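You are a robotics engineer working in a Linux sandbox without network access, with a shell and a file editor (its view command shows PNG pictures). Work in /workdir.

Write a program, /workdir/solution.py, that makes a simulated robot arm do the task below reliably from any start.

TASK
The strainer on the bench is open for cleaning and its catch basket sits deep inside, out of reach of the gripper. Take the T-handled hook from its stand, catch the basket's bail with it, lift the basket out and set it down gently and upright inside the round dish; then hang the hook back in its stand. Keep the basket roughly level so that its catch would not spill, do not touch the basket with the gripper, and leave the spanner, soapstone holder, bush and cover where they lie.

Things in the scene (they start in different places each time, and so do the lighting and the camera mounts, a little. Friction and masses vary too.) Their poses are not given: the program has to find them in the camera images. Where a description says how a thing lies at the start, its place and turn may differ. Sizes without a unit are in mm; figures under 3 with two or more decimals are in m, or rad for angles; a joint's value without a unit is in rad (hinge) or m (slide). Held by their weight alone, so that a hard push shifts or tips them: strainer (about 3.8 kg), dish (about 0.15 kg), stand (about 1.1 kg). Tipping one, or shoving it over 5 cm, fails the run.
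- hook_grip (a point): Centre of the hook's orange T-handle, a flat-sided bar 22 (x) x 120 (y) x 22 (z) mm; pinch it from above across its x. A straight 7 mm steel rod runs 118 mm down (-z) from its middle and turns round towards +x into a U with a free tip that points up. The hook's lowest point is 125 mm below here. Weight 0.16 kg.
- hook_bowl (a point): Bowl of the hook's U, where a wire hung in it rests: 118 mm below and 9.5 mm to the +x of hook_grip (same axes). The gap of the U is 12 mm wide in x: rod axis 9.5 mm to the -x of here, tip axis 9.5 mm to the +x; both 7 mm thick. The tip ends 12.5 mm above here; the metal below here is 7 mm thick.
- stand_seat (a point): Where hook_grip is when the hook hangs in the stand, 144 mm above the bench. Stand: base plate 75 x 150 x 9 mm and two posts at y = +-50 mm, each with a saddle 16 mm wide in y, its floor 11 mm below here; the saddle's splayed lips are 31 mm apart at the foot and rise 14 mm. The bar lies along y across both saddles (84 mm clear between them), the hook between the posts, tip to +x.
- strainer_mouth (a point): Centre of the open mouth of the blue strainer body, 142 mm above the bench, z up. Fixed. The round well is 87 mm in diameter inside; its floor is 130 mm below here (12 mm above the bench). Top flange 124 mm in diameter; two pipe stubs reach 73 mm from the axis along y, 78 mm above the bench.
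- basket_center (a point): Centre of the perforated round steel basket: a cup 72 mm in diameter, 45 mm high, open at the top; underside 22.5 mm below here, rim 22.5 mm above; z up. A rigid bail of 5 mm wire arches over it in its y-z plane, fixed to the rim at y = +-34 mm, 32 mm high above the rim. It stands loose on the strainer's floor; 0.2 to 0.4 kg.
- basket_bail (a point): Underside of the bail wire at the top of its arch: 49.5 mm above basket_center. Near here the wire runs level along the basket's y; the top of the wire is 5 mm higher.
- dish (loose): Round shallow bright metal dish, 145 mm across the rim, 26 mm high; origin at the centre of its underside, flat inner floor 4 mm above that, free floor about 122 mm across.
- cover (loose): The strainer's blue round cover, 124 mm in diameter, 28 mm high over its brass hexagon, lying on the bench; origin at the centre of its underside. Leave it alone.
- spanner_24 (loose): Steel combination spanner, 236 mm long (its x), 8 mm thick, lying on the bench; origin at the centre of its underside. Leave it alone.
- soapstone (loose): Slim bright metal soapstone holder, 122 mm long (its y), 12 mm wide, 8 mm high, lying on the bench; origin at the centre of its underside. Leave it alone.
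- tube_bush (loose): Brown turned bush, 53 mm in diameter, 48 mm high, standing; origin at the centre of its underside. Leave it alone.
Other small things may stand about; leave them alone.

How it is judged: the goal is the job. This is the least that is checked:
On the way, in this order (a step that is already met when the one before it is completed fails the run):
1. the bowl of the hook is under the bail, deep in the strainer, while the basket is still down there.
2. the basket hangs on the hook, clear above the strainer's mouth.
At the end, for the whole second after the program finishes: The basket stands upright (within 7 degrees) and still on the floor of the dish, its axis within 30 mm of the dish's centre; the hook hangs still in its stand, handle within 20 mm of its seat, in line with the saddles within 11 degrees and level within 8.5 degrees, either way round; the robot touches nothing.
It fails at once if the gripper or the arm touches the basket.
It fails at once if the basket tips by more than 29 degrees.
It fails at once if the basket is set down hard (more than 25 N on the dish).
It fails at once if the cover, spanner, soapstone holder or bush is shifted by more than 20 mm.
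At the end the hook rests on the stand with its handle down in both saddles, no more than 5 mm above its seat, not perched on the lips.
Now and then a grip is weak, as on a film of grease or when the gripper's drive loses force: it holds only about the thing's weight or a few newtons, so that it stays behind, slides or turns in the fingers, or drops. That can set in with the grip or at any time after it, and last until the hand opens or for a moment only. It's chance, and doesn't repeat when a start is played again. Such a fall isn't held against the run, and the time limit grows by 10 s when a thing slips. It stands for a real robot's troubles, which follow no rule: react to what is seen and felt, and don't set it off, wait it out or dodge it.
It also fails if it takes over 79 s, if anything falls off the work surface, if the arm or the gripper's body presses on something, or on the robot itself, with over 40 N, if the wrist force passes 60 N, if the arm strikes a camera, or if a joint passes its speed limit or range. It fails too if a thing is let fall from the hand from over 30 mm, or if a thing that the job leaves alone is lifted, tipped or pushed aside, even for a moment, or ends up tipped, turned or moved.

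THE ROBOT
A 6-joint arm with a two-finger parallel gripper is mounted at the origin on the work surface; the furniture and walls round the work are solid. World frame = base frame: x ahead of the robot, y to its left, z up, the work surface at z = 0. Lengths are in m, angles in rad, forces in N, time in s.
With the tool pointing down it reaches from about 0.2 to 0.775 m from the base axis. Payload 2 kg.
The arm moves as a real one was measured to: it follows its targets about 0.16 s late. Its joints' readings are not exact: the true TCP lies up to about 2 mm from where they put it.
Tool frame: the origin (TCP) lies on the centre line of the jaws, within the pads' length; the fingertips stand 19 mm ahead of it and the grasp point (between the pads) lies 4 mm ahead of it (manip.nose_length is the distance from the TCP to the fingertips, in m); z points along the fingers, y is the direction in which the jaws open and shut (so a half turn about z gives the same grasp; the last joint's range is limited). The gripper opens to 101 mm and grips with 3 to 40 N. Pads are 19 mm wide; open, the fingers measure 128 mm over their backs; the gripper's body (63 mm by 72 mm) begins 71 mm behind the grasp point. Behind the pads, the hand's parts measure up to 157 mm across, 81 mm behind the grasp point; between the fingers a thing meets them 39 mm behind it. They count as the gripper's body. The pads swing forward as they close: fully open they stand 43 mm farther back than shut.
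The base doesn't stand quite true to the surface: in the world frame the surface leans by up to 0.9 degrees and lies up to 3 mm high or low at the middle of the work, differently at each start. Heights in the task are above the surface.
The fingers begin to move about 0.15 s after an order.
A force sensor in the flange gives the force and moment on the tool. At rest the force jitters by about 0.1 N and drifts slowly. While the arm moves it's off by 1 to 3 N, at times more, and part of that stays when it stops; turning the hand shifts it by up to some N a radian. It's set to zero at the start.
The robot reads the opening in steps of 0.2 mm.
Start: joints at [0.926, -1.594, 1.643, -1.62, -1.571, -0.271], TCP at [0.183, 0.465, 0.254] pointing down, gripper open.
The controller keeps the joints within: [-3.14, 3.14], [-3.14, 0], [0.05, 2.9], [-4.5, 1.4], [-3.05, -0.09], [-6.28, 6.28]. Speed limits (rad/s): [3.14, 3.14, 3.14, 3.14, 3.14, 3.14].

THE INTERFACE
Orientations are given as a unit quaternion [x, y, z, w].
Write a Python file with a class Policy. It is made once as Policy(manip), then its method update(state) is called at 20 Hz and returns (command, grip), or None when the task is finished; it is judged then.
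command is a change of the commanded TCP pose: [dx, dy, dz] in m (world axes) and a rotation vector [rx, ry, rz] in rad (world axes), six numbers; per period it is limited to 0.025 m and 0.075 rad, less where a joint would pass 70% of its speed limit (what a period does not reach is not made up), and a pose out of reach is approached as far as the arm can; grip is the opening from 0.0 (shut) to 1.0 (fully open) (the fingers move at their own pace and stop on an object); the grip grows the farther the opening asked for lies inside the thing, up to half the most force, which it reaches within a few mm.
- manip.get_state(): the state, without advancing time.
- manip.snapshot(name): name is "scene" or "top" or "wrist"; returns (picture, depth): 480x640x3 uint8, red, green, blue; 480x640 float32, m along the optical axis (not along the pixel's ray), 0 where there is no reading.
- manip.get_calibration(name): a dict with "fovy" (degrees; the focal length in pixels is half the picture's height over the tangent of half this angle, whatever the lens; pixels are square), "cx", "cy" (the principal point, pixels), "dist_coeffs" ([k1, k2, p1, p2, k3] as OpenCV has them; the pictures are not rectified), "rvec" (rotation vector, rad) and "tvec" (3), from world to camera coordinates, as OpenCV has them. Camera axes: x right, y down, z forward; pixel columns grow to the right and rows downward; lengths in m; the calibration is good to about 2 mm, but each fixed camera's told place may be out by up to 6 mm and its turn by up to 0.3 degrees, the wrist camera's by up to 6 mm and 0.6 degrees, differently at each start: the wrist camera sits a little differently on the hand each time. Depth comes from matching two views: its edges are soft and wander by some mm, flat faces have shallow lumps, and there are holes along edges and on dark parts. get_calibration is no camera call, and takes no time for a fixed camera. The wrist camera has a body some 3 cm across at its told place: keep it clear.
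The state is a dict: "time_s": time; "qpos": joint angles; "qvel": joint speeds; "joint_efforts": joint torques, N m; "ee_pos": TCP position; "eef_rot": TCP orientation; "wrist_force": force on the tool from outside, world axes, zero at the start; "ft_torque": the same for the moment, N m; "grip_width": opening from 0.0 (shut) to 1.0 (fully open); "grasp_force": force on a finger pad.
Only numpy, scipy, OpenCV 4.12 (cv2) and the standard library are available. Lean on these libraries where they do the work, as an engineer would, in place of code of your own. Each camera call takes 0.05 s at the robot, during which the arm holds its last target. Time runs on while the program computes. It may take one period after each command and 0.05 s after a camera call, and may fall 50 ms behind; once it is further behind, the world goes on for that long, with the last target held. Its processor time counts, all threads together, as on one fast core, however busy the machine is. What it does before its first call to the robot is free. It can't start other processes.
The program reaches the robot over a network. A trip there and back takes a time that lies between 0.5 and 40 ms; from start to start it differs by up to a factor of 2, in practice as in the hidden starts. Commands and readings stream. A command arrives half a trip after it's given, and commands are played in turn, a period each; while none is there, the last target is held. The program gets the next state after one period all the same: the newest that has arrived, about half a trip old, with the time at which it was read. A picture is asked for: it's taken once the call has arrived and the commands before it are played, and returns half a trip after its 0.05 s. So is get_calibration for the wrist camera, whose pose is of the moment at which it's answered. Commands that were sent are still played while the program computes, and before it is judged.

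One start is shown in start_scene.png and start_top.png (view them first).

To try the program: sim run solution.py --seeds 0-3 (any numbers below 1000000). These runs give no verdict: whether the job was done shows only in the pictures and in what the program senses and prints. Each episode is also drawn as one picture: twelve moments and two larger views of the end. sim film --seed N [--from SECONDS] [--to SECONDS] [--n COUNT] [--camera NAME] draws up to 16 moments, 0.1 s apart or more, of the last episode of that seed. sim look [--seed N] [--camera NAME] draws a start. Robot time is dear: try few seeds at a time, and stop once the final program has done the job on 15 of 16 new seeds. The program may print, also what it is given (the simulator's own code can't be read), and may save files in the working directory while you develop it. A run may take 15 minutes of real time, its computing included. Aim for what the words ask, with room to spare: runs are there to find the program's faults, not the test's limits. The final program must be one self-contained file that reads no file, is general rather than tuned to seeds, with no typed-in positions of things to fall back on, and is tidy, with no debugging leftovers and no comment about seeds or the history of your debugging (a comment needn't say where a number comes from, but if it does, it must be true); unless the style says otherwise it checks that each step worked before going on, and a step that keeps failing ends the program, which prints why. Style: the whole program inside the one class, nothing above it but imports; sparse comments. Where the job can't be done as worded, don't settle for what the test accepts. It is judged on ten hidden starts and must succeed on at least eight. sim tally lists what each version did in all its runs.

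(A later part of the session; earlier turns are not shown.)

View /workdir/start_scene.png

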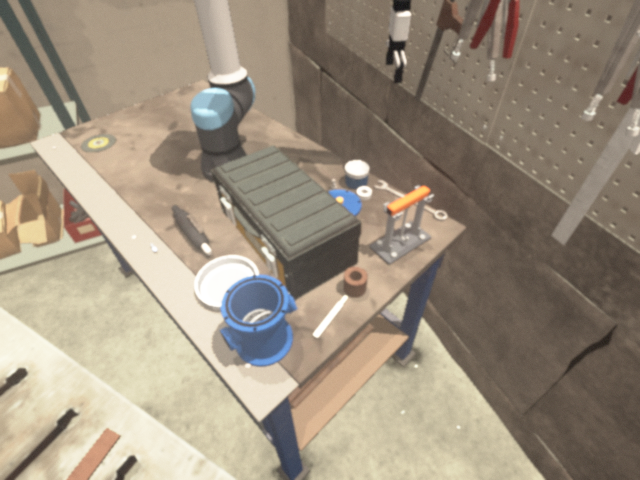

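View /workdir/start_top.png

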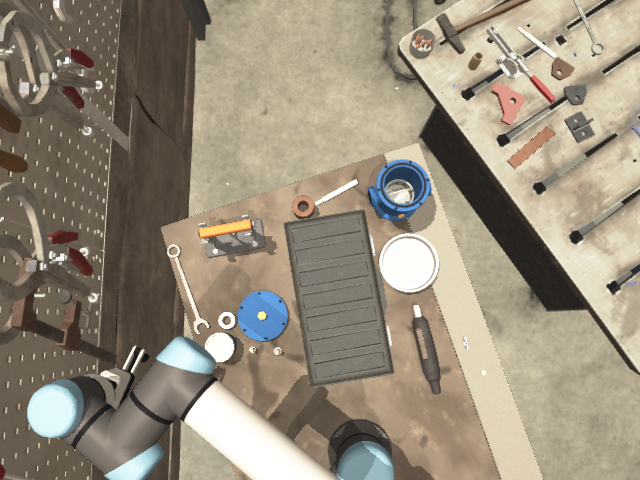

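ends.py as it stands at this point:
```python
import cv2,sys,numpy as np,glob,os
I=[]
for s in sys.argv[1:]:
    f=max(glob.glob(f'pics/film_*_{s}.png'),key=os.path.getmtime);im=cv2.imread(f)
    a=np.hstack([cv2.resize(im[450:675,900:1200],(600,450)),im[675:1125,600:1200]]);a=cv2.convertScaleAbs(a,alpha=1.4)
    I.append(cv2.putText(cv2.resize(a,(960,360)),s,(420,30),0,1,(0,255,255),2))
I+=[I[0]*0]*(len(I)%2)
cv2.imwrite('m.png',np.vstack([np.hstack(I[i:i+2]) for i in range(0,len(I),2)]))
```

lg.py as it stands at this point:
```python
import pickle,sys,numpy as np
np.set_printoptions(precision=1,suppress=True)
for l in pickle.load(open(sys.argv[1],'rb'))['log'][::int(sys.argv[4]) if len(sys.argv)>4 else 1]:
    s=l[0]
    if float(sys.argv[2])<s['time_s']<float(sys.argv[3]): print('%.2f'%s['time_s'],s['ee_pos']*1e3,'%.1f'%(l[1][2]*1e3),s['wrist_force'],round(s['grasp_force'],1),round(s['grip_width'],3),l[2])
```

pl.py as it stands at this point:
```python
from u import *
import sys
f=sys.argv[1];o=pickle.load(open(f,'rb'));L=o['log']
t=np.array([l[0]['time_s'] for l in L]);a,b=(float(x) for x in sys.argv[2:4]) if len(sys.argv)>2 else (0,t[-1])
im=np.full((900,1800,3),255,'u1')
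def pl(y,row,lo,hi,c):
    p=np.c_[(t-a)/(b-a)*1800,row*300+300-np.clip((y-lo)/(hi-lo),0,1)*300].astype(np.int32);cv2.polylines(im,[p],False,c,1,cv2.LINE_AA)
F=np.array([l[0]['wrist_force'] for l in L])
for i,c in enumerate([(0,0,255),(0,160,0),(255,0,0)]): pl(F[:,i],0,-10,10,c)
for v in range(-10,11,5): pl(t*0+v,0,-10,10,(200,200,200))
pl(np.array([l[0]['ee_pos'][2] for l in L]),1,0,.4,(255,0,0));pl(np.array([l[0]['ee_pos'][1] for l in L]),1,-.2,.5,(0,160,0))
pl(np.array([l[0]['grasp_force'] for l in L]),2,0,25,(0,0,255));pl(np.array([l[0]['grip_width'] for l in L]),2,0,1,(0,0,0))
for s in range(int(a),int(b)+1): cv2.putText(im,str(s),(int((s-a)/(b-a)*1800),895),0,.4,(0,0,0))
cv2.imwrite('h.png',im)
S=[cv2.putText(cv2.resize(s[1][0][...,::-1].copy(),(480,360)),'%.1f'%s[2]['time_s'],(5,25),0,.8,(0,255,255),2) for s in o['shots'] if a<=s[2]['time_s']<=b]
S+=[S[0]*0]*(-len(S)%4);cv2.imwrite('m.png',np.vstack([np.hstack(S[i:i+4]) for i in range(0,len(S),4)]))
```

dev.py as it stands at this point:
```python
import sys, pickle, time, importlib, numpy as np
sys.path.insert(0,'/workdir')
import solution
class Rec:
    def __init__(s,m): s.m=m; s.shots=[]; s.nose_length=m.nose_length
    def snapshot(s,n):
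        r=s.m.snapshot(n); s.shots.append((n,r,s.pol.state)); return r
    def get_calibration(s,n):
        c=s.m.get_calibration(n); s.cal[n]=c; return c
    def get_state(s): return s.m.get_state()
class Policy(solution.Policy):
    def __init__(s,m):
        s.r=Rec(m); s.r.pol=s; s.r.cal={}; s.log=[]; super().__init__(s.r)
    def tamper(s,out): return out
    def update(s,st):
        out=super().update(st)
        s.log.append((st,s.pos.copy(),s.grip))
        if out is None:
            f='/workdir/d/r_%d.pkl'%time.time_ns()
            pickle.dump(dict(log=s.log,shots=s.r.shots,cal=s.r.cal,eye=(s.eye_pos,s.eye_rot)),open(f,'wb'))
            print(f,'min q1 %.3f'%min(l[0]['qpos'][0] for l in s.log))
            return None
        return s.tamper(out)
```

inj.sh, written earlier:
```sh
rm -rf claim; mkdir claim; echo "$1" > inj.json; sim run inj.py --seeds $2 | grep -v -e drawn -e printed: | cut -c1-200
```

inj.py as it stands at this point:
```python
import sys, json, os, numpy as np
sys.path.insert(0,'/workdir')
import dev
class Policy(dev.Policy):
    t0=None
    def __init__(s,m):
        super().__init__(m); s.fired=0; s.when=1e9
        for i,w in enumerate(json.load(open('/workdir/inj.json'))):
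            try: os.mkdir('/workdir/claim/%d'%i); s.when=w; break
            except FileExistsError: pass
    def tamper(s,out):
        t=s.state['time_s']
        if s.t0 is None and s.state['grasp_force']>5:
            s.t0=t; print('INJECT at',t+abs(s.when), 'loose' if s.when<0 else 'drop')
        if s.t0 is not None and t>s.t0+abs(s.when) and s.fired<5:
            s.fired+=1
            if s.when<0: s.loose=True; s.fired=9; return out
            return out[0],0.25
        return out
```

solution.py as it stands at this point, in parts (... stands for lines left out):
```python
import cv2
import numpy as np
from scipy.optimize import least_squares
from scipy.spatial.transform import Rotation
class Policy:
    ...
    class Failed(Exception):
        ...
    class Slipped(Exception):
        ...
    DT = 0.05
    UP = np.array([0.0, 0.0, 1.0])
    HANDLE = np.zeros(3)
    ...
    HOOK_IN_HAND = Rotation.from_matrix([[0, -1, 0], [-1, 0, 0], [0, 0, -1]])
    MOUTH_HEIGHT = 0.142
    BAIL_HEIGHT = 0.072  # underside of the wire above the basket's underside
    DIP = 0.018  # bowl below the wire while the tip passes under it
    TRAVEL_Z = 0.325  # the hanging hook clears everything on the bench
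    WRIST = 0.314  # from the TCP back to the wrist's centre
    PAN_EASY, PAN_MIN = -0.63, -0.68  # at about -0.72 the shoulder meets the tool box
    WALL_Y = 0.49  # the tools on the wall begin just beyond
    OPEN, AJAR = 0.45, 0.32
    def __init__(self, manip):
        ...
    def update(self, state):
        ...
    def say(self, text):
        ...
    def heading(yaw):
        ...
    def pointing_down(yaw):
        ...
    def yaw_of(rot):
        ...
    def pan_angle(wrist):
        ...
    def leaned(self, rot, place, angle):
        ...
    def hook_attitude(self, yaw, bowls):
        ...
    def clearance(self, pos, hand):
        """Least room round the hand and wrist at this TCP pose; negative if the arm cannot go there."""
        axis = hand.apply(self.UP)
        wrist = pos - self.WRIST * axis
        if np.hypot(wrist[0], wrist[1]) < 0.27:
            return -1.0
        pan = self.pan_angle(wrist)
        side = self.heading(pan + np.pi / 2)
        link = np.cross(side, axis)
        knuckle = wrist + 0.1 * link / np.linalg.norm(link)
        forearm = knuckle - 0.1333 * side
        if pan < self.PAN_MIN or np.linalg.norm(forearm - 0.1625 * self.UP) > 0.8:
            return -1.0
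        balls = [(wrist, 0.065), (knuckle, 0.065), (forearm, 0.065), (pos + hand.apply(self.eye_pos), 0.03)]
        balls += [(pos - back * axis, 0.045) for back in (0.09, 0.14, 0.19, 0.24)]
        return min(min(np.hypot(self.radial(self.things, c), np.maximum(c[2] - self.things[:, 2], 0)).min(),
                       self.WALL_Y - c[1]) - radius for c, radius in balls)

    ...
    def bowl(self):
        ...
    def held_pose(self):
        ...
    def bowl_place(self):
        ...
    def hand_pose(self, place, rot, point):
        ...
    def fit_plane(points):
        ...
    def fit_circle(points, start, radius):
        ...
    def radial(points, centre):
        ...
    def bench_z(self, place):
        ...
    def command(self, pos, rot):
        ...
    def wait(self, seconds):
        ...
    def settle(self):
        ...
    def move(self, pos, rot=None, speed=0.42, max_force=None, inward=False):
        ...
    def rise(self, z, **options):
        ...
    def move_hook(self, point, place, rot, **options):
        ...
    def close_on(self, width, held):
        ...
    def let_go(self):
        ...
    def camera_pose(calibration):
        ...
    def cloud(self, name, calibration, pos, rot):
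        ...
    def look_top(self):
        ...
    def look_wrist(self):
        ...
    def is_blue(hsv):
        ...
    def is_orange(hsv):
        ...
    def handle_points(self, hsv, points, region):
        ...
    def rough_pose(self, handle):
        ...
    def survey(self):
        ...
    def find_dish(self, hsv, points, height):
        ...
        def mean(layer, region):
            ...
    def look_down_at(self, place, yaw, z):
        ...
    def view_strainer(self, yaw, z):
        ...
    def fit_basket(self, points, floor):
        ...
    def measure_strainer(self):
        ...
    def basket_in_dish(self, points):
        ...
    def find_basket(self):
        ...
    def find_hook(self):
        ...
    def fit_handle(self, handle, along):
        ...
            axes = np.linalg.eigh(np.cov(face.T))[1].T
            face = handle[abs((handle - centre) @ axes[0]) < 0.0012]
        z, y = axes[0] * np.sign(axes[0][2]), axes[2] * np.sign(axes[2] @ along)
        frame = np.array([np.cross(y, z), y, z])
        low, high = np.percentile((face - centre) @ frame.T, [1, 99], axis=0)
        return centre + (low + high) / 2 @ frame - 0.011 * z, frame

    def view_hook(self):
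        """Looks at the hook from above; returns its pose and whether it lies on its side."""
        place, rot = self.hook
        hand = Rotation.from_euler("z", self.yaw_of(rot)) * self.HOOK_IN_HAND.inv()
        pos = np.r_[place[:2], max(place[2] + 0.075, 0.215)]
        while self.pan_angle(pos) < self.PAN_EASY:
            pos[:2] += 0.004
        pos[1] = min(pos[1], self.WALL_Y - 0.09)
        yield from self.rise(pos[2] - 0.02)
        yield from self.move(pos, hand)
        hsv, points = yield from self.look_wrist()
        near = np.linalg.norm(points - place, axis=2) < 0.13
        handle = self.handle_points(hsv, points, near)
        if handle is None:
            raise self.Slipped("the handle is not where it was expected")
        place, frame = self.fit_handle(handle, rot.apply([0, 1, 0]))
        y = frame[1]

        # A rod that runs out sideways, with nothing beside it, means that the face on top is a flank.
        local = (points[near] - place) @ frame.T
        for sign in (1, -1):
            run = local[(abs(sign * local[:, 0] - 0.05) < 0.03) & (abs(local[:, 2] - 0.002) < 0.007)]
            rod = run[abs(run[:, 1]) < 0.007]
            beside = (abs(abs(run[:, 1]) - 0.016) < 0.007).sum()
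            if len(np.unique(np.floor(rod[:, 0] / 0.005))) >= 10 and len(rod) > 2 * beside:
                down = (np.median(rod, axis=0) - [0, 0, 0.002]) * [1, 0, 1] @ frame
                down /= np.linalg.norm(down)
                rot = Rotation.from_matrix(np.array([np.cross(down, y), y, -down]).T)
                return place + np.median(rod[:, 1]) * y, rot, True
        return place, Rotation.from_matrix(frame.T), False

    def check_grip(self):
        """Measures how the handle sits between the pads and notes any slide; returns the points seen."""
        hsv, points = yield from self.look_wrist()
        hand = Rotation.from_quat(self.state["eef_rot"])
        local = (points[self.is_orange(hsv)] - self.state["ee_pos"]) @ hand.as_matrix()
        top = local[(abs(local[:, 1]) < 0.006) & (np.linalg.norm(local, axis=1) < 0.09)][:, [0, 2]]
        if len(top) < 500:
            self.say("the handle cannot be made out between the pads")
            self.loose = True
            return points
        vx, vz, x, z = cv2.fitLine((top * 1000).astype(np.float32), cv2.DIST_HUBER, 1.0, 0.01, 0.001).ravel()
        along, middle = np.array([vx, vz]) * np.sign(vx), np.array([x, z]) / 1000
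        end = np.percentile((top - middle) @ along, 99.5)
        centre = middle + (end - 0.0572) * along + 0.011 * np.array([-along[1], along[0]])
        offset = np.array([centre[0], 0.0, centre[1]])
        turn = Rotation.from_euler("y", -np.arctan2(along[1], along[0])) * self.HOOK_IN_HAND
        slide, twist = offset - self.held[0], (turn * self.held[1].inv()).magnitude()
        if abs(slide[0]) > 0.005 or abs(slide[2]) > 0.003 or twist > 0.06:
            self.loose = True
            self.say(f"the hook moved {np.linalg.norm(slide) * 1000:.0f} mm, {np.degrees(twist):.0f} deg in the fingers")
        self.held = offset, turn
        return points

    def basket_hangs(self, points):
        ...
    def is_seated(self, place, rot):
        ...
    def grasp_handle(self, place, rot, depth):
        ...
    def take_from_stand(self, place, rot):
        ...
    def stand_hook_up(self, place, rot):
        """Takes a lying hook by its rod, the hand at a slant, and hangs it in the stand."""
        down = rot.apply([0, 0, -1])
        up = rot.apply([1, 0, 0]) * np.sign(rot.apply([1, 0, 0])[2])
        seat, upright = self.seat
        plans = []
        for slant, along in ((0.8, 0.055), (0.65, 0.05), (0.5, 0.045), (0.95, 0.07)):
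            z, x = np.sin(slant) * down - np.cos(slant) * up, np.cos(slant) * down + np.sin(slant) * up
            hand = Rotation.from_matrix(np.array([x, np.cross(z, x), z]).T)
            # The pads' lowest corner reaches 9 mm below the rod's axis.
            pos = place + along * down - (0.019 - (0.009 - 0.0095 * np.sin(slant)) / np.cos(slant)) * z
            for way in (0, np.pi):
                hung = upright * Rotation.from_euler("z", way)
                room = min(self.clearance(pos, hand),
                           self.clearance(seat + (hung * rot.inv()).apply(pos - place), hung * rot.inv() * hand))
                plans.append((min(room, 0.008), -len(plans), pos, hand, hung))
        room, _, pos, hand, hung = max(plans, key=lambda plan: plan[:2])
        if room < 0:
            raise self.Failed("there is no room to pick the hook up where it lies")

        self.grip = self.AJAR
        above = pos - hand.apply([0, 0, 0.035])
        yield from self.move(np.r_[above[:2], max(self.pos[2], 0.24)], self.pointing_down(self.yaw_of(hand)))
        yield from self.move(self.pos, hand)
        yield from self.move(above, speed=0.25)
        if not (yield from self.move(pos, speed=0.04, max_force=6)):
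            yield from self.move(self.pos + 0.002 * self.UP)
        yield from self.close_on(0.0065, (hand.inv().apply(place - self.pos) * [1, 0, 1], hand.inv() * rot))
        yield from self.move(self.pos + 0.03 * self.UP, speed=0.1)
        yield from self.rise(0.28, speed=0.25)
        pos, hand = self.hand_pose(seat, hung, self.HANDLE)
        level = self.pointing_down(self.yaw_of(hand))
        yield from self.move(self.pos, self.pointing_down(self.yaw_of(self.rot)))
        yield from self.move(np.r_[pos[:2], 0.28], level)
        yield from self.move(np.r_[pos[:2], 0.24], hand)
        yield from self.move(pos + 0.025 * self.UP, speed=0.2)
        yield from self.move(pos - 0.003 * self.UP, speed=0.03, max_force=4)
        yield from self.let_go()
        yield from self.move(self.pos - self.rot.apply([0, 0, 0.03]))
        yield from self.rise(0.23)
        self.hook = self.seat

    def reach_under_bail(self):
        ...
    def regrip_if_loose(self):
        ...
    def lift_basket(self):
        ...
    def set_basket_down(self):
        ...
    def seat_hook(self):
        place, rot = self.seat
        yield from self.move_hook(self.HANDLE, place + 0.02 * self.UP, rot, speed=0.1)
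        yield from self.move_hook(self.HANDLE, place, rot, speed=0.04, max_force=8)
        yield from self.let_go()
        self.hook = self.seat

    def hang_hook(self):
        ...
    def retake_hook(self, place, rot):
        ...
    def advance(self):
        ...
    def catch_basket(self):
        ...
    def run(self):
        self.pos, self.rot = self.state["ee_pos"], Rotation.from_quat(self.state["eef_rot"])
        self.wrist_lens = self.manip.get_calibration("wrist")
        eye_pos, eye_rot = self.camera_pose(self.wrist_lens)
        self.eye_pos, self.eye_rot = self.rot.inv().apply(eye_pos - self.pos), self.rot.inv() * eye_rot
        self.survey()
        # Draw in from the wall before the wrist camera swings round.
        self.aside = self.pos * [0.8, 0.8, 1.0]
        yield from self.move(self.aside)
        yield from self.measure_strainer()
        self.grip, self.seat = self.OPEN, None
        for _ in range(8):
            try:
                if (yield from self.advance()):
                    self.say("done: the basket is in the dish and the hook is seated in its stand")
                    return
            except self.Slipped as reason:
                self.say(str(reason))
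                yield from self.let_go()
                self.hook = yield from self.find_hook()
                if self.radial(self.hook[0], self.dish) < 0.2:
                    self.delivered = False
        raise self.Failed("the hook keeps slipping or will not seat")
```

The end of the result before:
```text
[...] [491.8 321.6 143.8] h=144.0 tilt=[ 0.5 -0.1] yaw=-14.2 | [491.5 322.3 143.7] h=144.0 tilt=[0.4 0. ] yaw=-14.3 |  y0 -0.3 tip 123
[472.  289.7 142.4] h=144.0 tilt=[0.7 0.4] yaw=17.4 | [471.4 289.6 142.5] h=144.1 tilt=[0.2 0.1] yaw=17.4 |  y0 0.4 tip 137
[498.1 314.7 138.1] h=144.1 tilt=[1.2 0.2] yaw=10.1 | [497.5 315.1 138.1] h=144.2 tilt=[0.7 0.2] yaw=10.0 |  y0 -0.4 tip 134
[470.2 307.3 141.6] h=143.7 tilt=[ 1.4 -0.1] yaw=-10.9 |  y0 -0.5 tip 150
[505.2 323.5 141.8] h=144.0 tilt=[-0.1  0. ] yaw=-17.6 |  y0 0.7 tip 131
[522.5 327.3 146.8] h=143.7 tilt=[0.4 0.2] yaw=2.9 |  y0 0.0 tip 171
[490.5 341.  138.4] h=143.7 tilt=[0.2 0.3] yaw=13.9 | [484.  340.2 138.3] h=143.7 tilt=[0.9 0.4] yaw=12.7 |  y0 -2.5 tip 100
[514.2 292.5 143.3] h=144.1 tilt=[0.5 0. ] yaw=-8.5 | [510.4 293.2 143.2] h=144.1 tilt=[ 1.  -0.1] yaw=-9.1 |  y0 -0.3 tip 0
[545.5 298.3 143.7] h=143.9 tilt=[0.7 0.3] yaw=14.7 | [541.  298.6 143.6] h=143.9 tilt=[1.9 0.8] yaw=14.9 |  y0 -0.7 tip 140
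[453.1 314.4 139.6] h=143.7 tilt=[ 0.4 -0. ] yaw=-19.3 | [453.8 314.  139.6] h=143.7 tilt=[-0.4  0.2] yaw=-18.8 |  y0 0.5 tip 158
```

```bash
cd /workdir; python3 - <<'E'
s=open('solution.py').read()
def rep(a,b):
    global s
    assert a in s,a
    s=s.replace(a,b)
rep('''        yield from self.move_hook(self.HANDLE, place + 0.02 * self.UP, rot, speed=0.1)
        yield from self.move_hook(self.HANDLE, place, rot, speed=0.04, max_force=8)
''','''        if (yield from self.move_hook(self.HANDLE, place + 0.005 * self.UP, rot, speed=0.06, max_force=8)):
            yield from self.move_hook(self.HANDLE, place + 0.0005 * self.UP, rot, speed=0.015, max_force=6)
''')
rep('''        offset = np.array([centre[0], 0.0, centre[1]])
''','''        if centre[1] > 0.03:
            raise self.Slipped("the hook left the fingers")
        offset = np.array([centre[0], 0.0, centre[1]])
''')
open('solution.py','w').write(s)
E
bash inj.sh '[2.4,2.7,3.0,21.2]' 47-50; python3 ends.py 47 48 49 50
```

View /workdir/m.png

```text
seed 47: stopped at 18.97 s: the arm or the gripper's body pressed on something with over 40 N (gripper body on strainer_c21) (18.97 s, 0.12 s of it while the program computed)
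  peaks (forces smoothed over 0.04 s; joint_speed as a share of its limit): {'wrist_N': 49.98, 'joint_speed': 0.43}
    [  7.2 s] bail at [ 0.463 -0.142  0.084], yaw -0.24; dish at [ 0.629 -0.105  0.002]
    INJECT at 14.416699999999999 drop
    [ 15.0 s] the hook left the fingers
    [ 18.2 s] the hook is out of its seat
seed 48: ran (75.86 s, 0.18 s of it while the program computed)
  peaks (forces smoothed over 0.04 s; joint_speed as a share of its limit): {'wrist_N': 44.52, 'joint_speed': 0.69}
    [  7.1 s] bail at [ 0.44  -0.138  0.084], yaw 0.14; dish at [ 0.643 -0.107  0.002]
    INJECT at 14.3583 drop
    [ 14.9 s] the hook left the fingers
    [ 18.7 s] the hook lies on its side
    [ 24.9 s] the grip did not take
    [ 31.1 s] the hook lies on its side
    [ 37.3 s] the grip did not take
    [ 42.1 s] the hook lies on its side
    [ 48.2 s] the grip did not take
    [ 54.6 s] the hook lies on its side
    [ 61.1 s] the hook left the fingers
    [ 65.0 s] the hook is out of its seat
    [ 68.4 s] the grip did not take
    [ 74.4 s] the hook lies on its side
    [ 74.4 s] giving up: there is no room to pick the hook up where it lies
    /workdir/d/r_1799219391834497758.pkl min q1 -0.540
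seed 49: ran (40.09 s, 0.17 s of it while the program computed)
  peaks (forces smoothed over 0.04 s; joint_speed as a share of its limit): {'wrist_N': 5.02, 'joint_speed': 0.43}
    [  7.1 s] bail at [ 0.476 -0.148  0.081], yaw -0.01; dish at [ 0.64  -0.114  0.   ]
    INJECT at 32.4833 drop
    [ 22.6 s] the basket hangs on the hook
    [ 31.1 s] the basket stands in the dish
    [ 33.1 s] the hook left the fingers
    [ 38.7 s] the hook lies on its side
    [ 38.7 s] giving up: there is no room to pick the hook up where it lies
    /workdir/d/r_1799219289895740797.pkl min q1 -0.599
seed 50: ran (20.87 s, 0.12 s of it while the program computed)
  peaks (forces smoothed over 0.04 s; joint_speed as a share of its limit): {'wrist_N': 4.09, 'joint_speed': 0.43}
    [  7.2 s] bail at [ 0.465 -0.138  0.082], yaw 0.20; dish at [ 0.642 -0.102  0.001]
    INJECT at 14.8917 drop
    [ 15.5 s] the hook left the fingers
    [ 19.5 s] the hook is out of its seat
    [ 19.5 s] giving up: there is no room to grip the hook where it is
    /workdir/d/r_1799219191240767053.pkl min q1 -0.631
4 run
```

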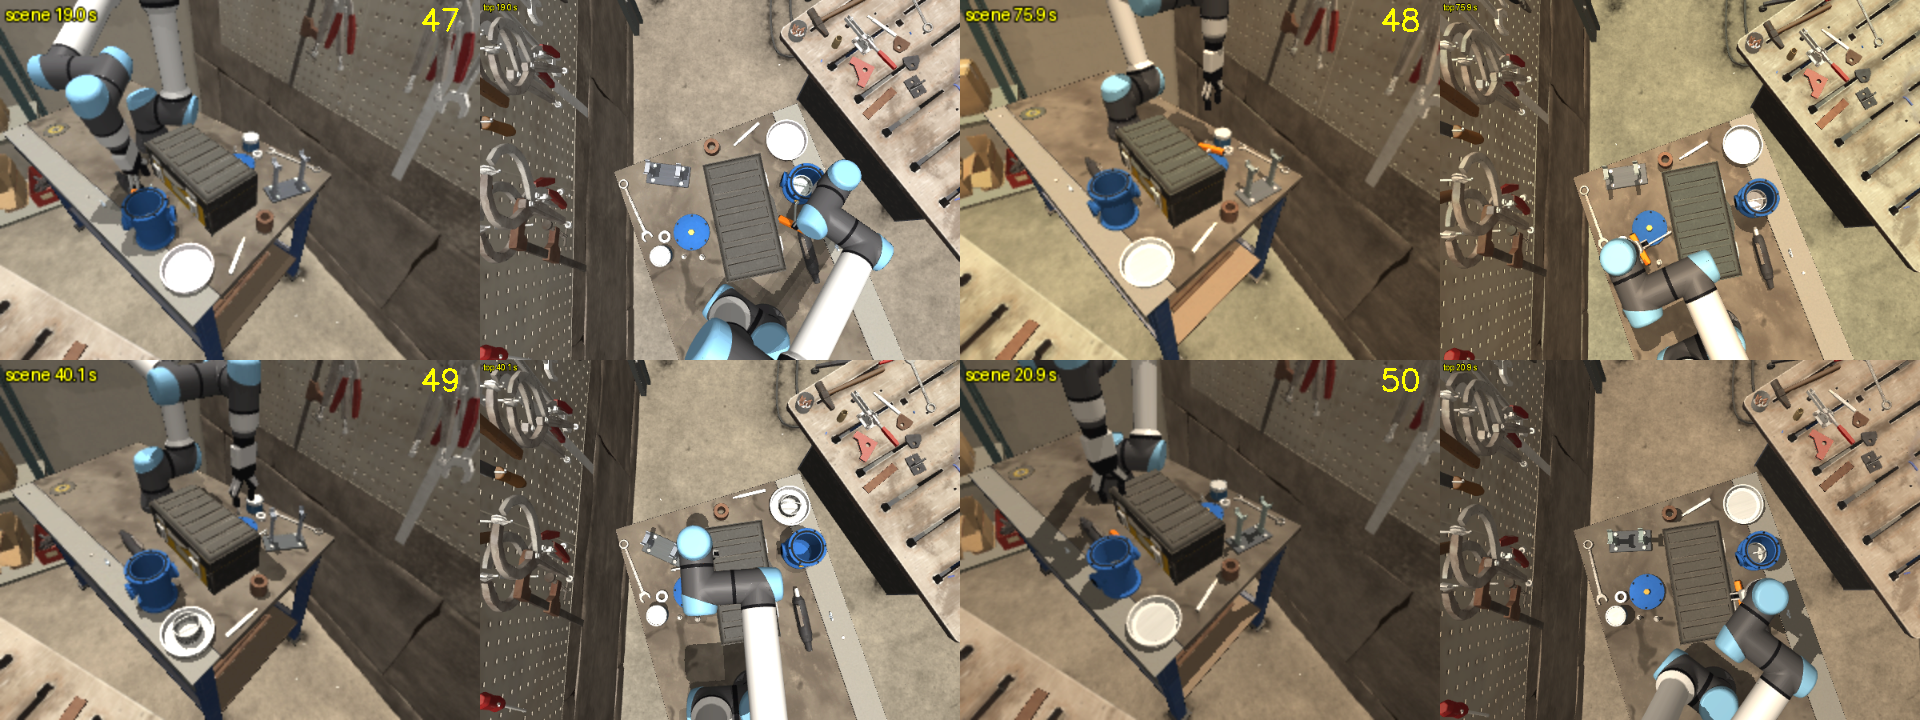

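```bash
cd /workdir; python3 lg.py d/r_1799219391834497758.pkl 21 27 2; python3 pl.py d/r_1799219391834497758.pkl 14 45; cp m.png m1.png; python3 pl.py d/r_1799219289895740797.pkl 32 45; cp m.png m2.png; python3 pl.py d/r_1799219191240767053.pkl 14 45; python3 -c "
import cv2,numpy as np
cv2.imwrite('m.png',np.vstack([cv2.imread(f) for f in ('m1.png','m2.png','m.png')]))"; sim film --seed 48 --from 22 --to 26 --n 8 --camera wrist;  sim film --seed 48 --from 22 --to 26 --n 8 --camera scene
```

View /workdir/m.png

```text
21.01 [296.  246.8 240.1] 240.0 [-3.6  0.3 -0.6] 0.0 0.32 0.32
21.11 [295.8 246.6 239.9] 240.0 [-4.   0.2  0.2] 0.0 0.32 0.32
21.21 [295.7 246.4 239.7] 240.0 [-2.8  0.6 -0.5] 0.0 0.32 0.32
21.31 [295.6 246.3 239.6] 240.0 [-2.9  0.8  1.1] 0.0 0.32 0.32
21.41 [295.6 246.3 239.6] 240.0 [-4.3  0.9 -0.5] 0.0 0.32 0.32
21.51 [295.7 246.4 239.7] 240.0 [-3.9  0.3 -1.4] 0.0 0.32 0.32
21.61 [295.8 246.6 239.9] 240.0 [-2.7  0.3 -0.5] 0.0 0.32 0.32
21.71 [295.9 247.  240. ] 239.1 [-3.5  0.8 -0.5] 0.0 0.32 0.32
21.81 [296.  247.2 240.1] 232.4 [-3.5 -0.1 -0.7] 0.0 0.32 0.32
21.91 [296.2 247.4 238.8] 219.5 [-3.7  0.5 -0.1] 0.0 0.32 0.32
22.01 [296.3 247.5 233. ] 201.3 [-3.1  0.1  0.6] 0.0 0.32 0.32
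22.11 [296.4 247.5 221.6] 179.2 [-3.  -0.9  0.7] 0.0 0.32 0.32
22.21 [296.5 247.6 205. ] 154.8 [-3.8 -0.6  1.1] 0.0 0.32 0.32
22.31 [296.6 247.8 184.3] 130.0 [-3.1 -0.8 -0.4] 0.0 0.32 0.32
22.41 [296.6 247.8 160.9] 106.5 [-3.7 -0.  -0.2] 0.0 0.32 0.32
22.51 [296.6 247.8 136.7] 86.1 [-4.2  0.7 -1.3] 0.0 0.32 0.32
22.61 [296.6 247.8 113.4] 70.4 [-3.4 -0.7 -1.6] 0.0 0.32 0.32
22.71 [296.5 247.6  92.8] 60.5 [-2.9  0.1 -0.7] 0.0 0.32 0.32
22.81 [296.3 247.5  76.4] 57.1 [-3.7 -0.5 -0.2] 0.0 0.32 0.32
22.91 [296.2 247.3  65.3] 56.8 [-2.5  0.2 -1. ] 0.0 0.32 0.32
23.01 [296.2 247.2  60.1] 55.9 [-3.1  0.7 -0.3] 0.0 0.32 0.32
23.11 [296.4 247.   57.9] 54.4 [-3.8 -0.4 -0.7] 0.0 0.32 0.32
23.21 [296.8 246.3  56.6] 52.3 [-3.5  0.  -0.9] 0.0 0.32 0.32
23.31 [297.4 245.2  55.1] 49.9 [-2.7 -0.   0.2] 0.0 0.32 0.32
23.41 [298.3 243.7  53.2] 47.3 [-3.5 -0.2 -0.5] 0.0 0.32 0.32
23.51 [299.3 241.8  51. ] 44.4 [-3.7  0.3  0.3] 0.0 0.32 0.32
23.61 [300.5 239.7  48.4] 41.6 [-3.4  0.4 -0.5] 0.0 0.32 0.32
23.71 [301.8 237.4  45.6] 38.9 [-3.1  0.3  0.1] 0.0 0.32 0.32
23.81 [303.1 235.1  42.8] 36.5 [-3.2  0.7 -0.3] 0.0 0.32 0.32
23.91 [304.3 232.9  40.2] 34.5 [-3.5  0.4 -0.4] 0.0 0.32 0.32
24.01 [306.1 231.1  38.5] 37.1 [-8.8  3.  21.1] 11.3 0.322 0.32
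24.11 [307.7 230.1  38.2] 39.7 [-8.5  4.  29.9] 15.4 0.322 0.32
24.21 [306.9 230.6  38.9] 41.7 [-0.2 -1.8  7.2] 3.4 0.322 0.32
24.31 [305.4 231.4  39.9] 41.7 [-3.3 -0.1 -0.5] 0.0 0.32 0.0
24.41 [305.  231.7  41.4] 41.7 [-3.3 -0.2  0. ] 0.0 0.32 0.0
24.51 [305.  231.8  42. ] 41.7 [-3.5  0.1 -0.6] 0.0 0.24 0.0
24.61 [304.9 231.9  42.2] 41.7 [-3.4 -0.1 -0.7] 0.0 0.114 0.0
24.71 [305.  231.9  42.3] 41.7 [-3.8 -0.1  5.1] 5.0 0.007 0.0
24.81 [305.2 231.9  42.6] 41.7 [-4.2  0.4  5.4] 3.7 0.002 0.0
24.91 [305.2 231.9  42.6] 41.7 [-4.5  0.2  5. ] 3.7 0.002 0.32
25.01 [305.2 231.9  42.6] 41.7 [-4.2  0.2  5.2] 3.7 0.002 0.32
25.11 [305.  231.9  42.4] 41.7 [-3.5  0.2 -1. ] 0.0 0.085 0.32
25.21 [304.9 231.9  42.3] 41.7 [-3.4  0.3 -0.7] 0.0 0.211 0.32
25.31 [304.9 231.9  42.2] 41.7 [-3.3  0.1 -0.9] 0.0 0.317 0.32
25.41 [304.9 231.9  42.2] 46.0 [-3.4  0.1 -0.6] 0.0 0.32 0.32
25.51 [304.6 232.3  42.7] 56.7 [-3.5 -0.6 -1. ] 0.0 0.32 0.32
25.61 [302.6 235.6  46.7] 68.9 [-3.7 -0.1 -1.3] 0.0 0.32 0.32
25.71 [298.7 243.   55.4] 76.9 [-2.9  0.3 -0.5] 0.0 0.32 0.32
25.81 [294.  251.9  66. ] 79.5 [-3.6  0.3  0.7] 0.0 0.32 0.45
25.91 [290.5 258.3  73.9] 91.6 [-3.3  1.3  0.2] 0.0 0.32 0.45
26.01 [288.8 260.8  79.8] 114.0 [-3.   0.5 -1.4] 0.0 0.341 0.45
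26.11 [288.2 261.5  91.2] 143.2 [-3.5  0.3 -2. ] 0.0 0.448 0.45
26.21 [288.2 262.  111. ] 174.8 [-2.9  1.1 -1.4] 0.0 0.45 0.45
26.31 [288.4 262.4 137.5] 204.0 [-3.  -0.1 -1.6] 0.0 0.45 0.45
26.41 [288.6 262.7 167.2] 226.3 [-2.2  0.3 -1.6] 0.0 0.45 0.45
26.51 [288.7 262.7 195.7] 238.4 [-3.9  0.2 -1.7] 0.0 0.45 0.45
26.61 [288.6 262.6 218.7] 240.0 [-3.9 -0.5  1. ] 0.0 0.45 0.45
26.71 [288.4 262.4 232.8] 240.0 [-4.6 -0.4 -0. ] 0.0 0.45 0.45
26.81 [288.2 262.1 238.2] 240.0 [-3.4 -0.1 -0.3] 0.0 0.45 0.45
26.91 [288.1 262.  239.8] 240.0 [-3.3 -0.1 -0.6] 0.0 0.45 0.45
picture: /workdir/pics/part_2_48.png
picture: /workdir/pics/part_3_48.png
```

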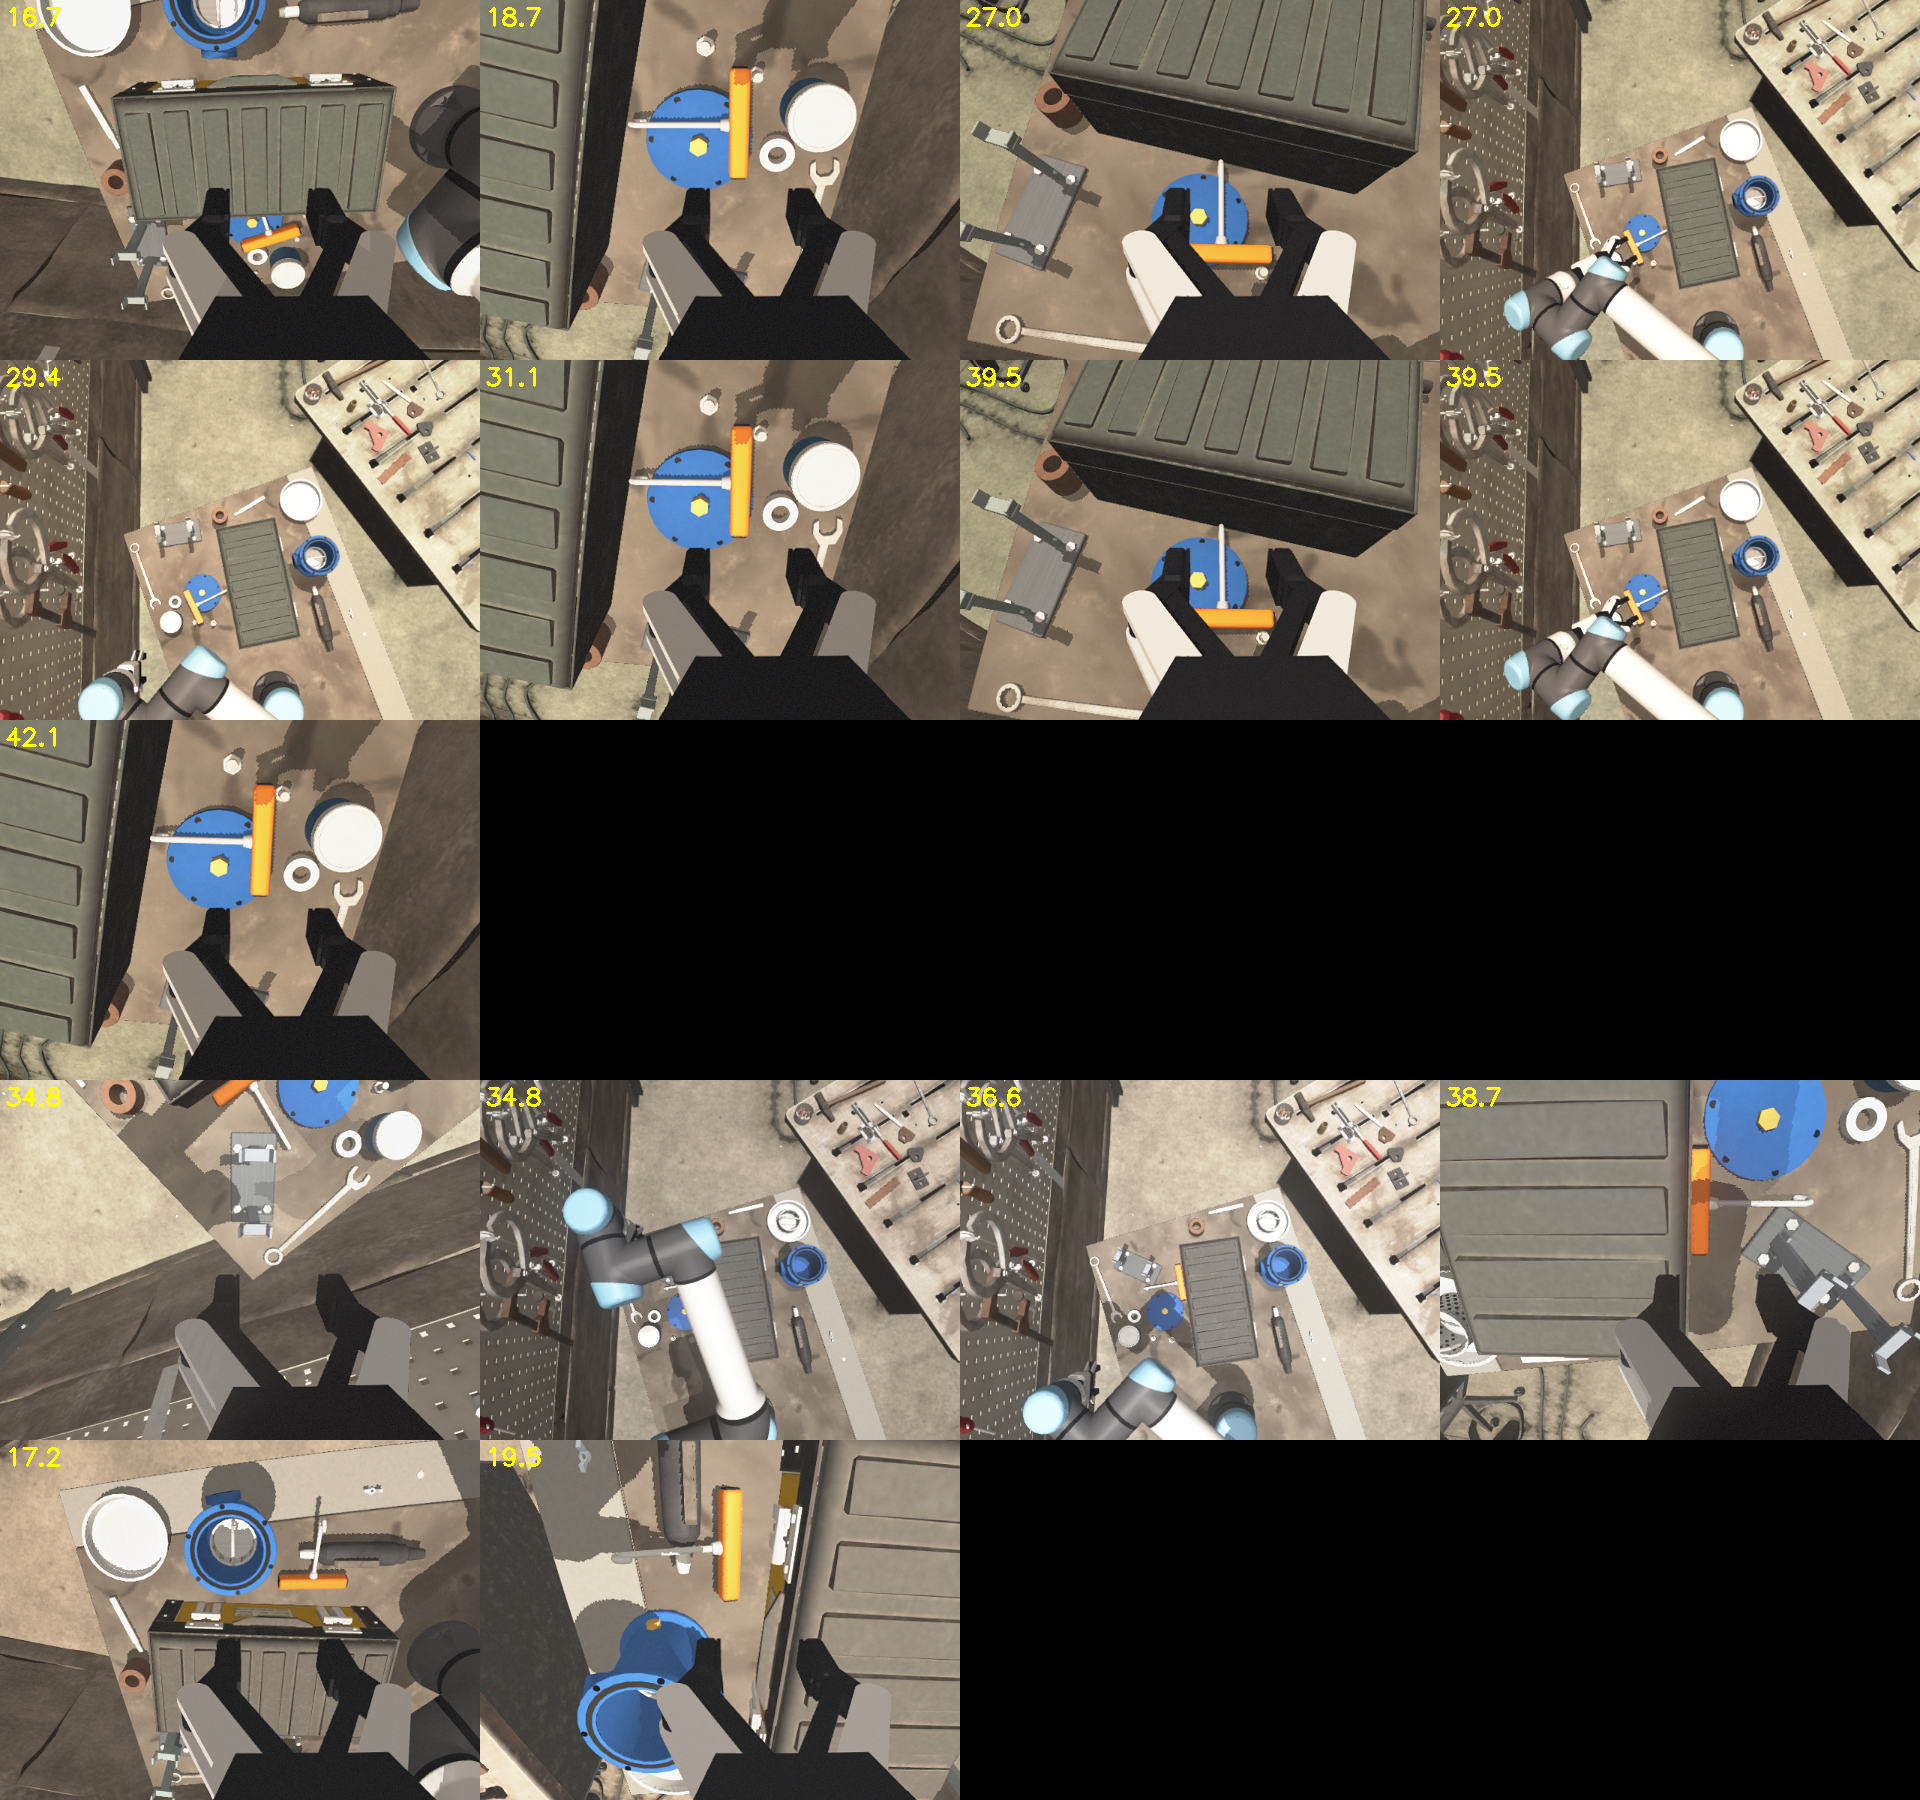

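```bash
cd /workdir; python3 - <<'E'
s=open('solution.py').read()
def between(a,b,new):
    global s
    i=s.index(a); j=s.index(b,i) if b else len(s)
    s=s[:i]+new+s[j:]
def rep(a,b):
    global s
    assert a in s,a
    s=s.replace(a,b)
between('        y = frame[1]\n','    def check_grip','''        self.nearby = points[near & ~self.is_orange(hsv)]
        lying = self.fit_rod(place, frame[1])
        if lying:
            return *lying, True
        if place[2] - self.bench_z(place) < 0.07:
            raise self.Failed("the hook has fallen and its rod cannot be made out")
        return place, Rotation.from_matrix(frame.T), False

''')
rep('''    def view_hook(self):''','''    def fit_rod(self, place, bar):
        """Pose of a hook whose rod runs out sideways from the handle, with nothing beside it, or None."""
        points = self.nearby - place
        points = points[abs(points @ bar) < 0.02]
        aside = abs(points @ bar)
        level = np.cross(bar, self.UP) / np.linalg.norm(np.cross(bar, self.UP))
        bins = np.arange(0.02, 0.091, 0.005)
        best = (8, None, None)
        for slope in np.r_[np.arange(-0.6, 0.61, 0.04), np.pi + np.arange(-0.6, 0.61, 0.04)]:
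            down = Rotation.from_rotvec(slope * bar).apply(level)
            run = points @ down
            flush = abs(points @ np.cross(down, bar)) < 0.005
            rod, beside = flush & (aside < 0.006), flush & (aside > 0.009)
            score = (np.histogram(run[rod], bins)[0] > 2 * np.histogram(run[beside], bins)[0] + 2).sum()
            if score > best[0]:
                best = score, down, points[(run > 0.03) & (run < 0.09) & (aside < 0.006)]
        _, down, rod = best
        if down is None:
            return None
        crest = np.median(rod[abs(rod @ np.cross(down, bar)) < 0.008], axis=0) - 0.0025 * self.UP
        down = crest - (crest @ bar) * bar
        down /= np.linalg.norm(down)
        return place + (crest @ bar) * bar, Rotation.from_matrix(np.array([np.cross(down, bar), bar, -down]).T)

    def fingers_fit(self, pos, hand):
        """Whether the fingers, a little open, stay clear of what the last close view showed."""
        local = (self.nearby - pos) @ hand.as_matrix()
        back = 0.017 - local[:, 2]
        reach = np.minimum(0.03 + 0.45 * back, 0.06)
        inside = (back > 0) & (abs(local[:, 0]) < 0.0095 + 0.1 * back) & (abs(local[:, 1]) > 0.008) & (abs(local[:, 1]) < reach)
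        return inside.sum() < 15

    def view_hook(self):''')
rep('''        balls += [(pos - back * axis, 0.045) for back in (0.09, 0.14, 0.19, 0.24)]
''','''        balls += [(pos - back * axis, 0.045) for back in (0.09, 0.14, 0.19, 0.24)]
        balls += [(pos + hand.apply([0, y, -back]), 0.025) for y in (-0.05, 0.05) for back in (0.06, 0.09)]
''')
between('        plans = []','        self.grip = self.AJAR','''        plans = []
        for along, slant in itertools.product((0.055, 0.07, 0.085, 0.042), (0.8, 0.65, 0.5)):
            z, x = np.sin(slant) * down - np.cos(slant) * up, np.cos(slant) * down + np.sin(slant) * up
            hand = Rotation.from_matrix(np.array([x, np.cross(z, x), z]).T)
            # The pads' lowest corner reaches 8 mm below the rod's axis.
            pos = place + along * down - (0.019 - (0.008 - 0.0095 * np.sin(slant)) / np.cos(slant)) * z
            if self.fingers_fit(pos, hand) and self.clearance(pos, hand) > 0:
                for hung in (upright, upright * Rotation.from_euler("z", np.pi)):
                    carry = hung * rot.inv()
                    if self.clearance(seat + carry.apply(pos - place), carry * hand) > 0:
                        plans.append((pos, hand, hung))
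            if plans:
                break
        else:
            raise self.Failed("there is no room to pick the hook up where it lies")
        pos, hand, hung = plans[0]

''')
rep('''        if not (yield from self.move(pos, speed=0.04, max_force=6)):
''','''        if not (yield from self.move(pos, speed=0.03, max_force=5)):
''')
rep('import cv2\n','import itertools\n\nimport cv2\n')
rep("for _ in range(8):\n            try","for _ in range(6):\n            try")
open('solution.py','w').write(s)
E
cat > lid.py <<'E'
import sys, json, os, numpy as np
sys.path.insert(0,'/workdir')
import dev
from scipy.spatial.transform import Rotation
class Policy(dev.Policy):
    once=True
    def catch_basket(s):
        if s.once:
            s.once=False
            for i,w in enumerate(json.load(open('/workdir/inj.json'))):
                try: os.mkdir('/workdir/claim/%d'%i); break
                except FileExistsError: pass
            print('DROP',w)
            yield from s.move(np.array([w[0],w[1],.31]),s.pointing_down(w[2])*Rotation.from_euler('x',w[3]))
            yield from s.wait(.3)
            s.grip=.3
            yield from s.wait(.3)
            s.grip=0
            yield from s.wait(1)
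        return (yield from super().catch_basket())
E
rm -rf claim; mkdir claim; echo '[[0.40,0.07,-1.5,0.15],[0.33,0.06,-1.3,-0.15]]' > inj.json; sim run lid.py --seeds 51-52 | grep -v -e drawn -e printed: | cut -c1-200;  bash inj.sh '[16.3,17.6]' 53-54; python3 ends.py 51 52 53 54
```

View /workdir/m.png

```text
seed 51: ran (19.72 s, 0.11 s of it while the program computed)
  peaks (forces smoothed over 0.04 s; joint_speed as a share of its limit): {'wrist_N': 4.26, 'joint_speed': 0.43}
    [  7.1 s] bail at [ 0.62  -0.085  0.084], yaw -0.57; dish at [ 0.47  -0.149  0.005]
    DROP [0.4, 0.07, -1.5, 0.15]
    [ 15.3 s] the hook left the fingers
    [ 18.3 s] the hook lies on its side
    [ 18.3 s] giving up: there is no room to pick the hook up where it lies
    /workdir/d/r_1799219590691567167.pkl min q1 -0.337
seed 52: ran (51.03 s, 0.08 s of it while the program computed)
  peaks (forces smoothed over 0.04 s; joint_speed as a share of its limit): {'wrist_N': 6.14, 'joint_speed': 0.43}
    [  7.1 s] bail at [ 0.477 -0.148  0.082], yaw 0.02; dish at [ 0.627 -0.088  0.002]
    DROP [0.33, 0.06, -1.3, -0.15]
    [ 18.4 s] the hook moved 25 mm, 1 deg in the fingers
    [ 24.6 s] the grip is loose
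    [ 27.2 s] the hook is out of its seat
    [ 34.7 s] the basket hangs on the hook
    [ 38.0 s] the hook moved 8 mm, 0 deg in the fingers
    [ 43.1 s] the basket stands in the dish
    [ 49.6 s] done: the basket is in the dish and the hook is seated in its stand
    /workdir/d/r_1799219708064552528.pkl min q1 -0.615
2 run
seed 53: ran (56.86 s, 0.17 s of it while the program computed)
  peaks (forces smoothed over 0.04 s; joint_speed as a share of its limit): {'wrist_N': 5.21, 'joint_speed': 0.48}
    [  7.2 s] bail at [ 0.639 -0.109  0.083], yaw 0.44; dish at [ 0.437 -0.125  0.006]
    INJECT at 28.5167 drop
    [ 13.2 s] the hook moved 25 mm, 0 deg in the fingers
    [ 29.0 s] the handle cannot be made out between the pads
    [ 29.1 s] the hook left the fingers
    [ 32.4 s] the hook is out of its seat
    [ 40.2 s] the basket hangs on the hook
    [ 49.0 s] the basket stands in the dish
    [ 55.5 s] done: the basket is in the dish and the hook is seated in its stand
    /workdir/d/r_1799219944689756741.pkl min q1 -0.624
seed 54: ran (34.74 s, 0.11 s of it while the program computed)
  peaks (forces smoothed over 0.04 s; joint_speed as a share of its limit): {'wrist_N': 4.47, 'joint_speed': 0.43}
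    [  7.2 s] bail at [ 0.447 -0.148  0.083], yaw 0.13; dish at [ 0.634 -0.08   0.001]
    INJECT at 29.85 drop
    [ 23.6 s] the basket hangs on the hook
    [ 30.4 s] the hook left the fingers
    [ 33.3 s] the hook lies on its side
    [ 33.3 s] giving up: there is no room to pick the hook up where it lies
    /workdir/d/r_1799219865518680976.pkl min q1 -0.628
2 run
```

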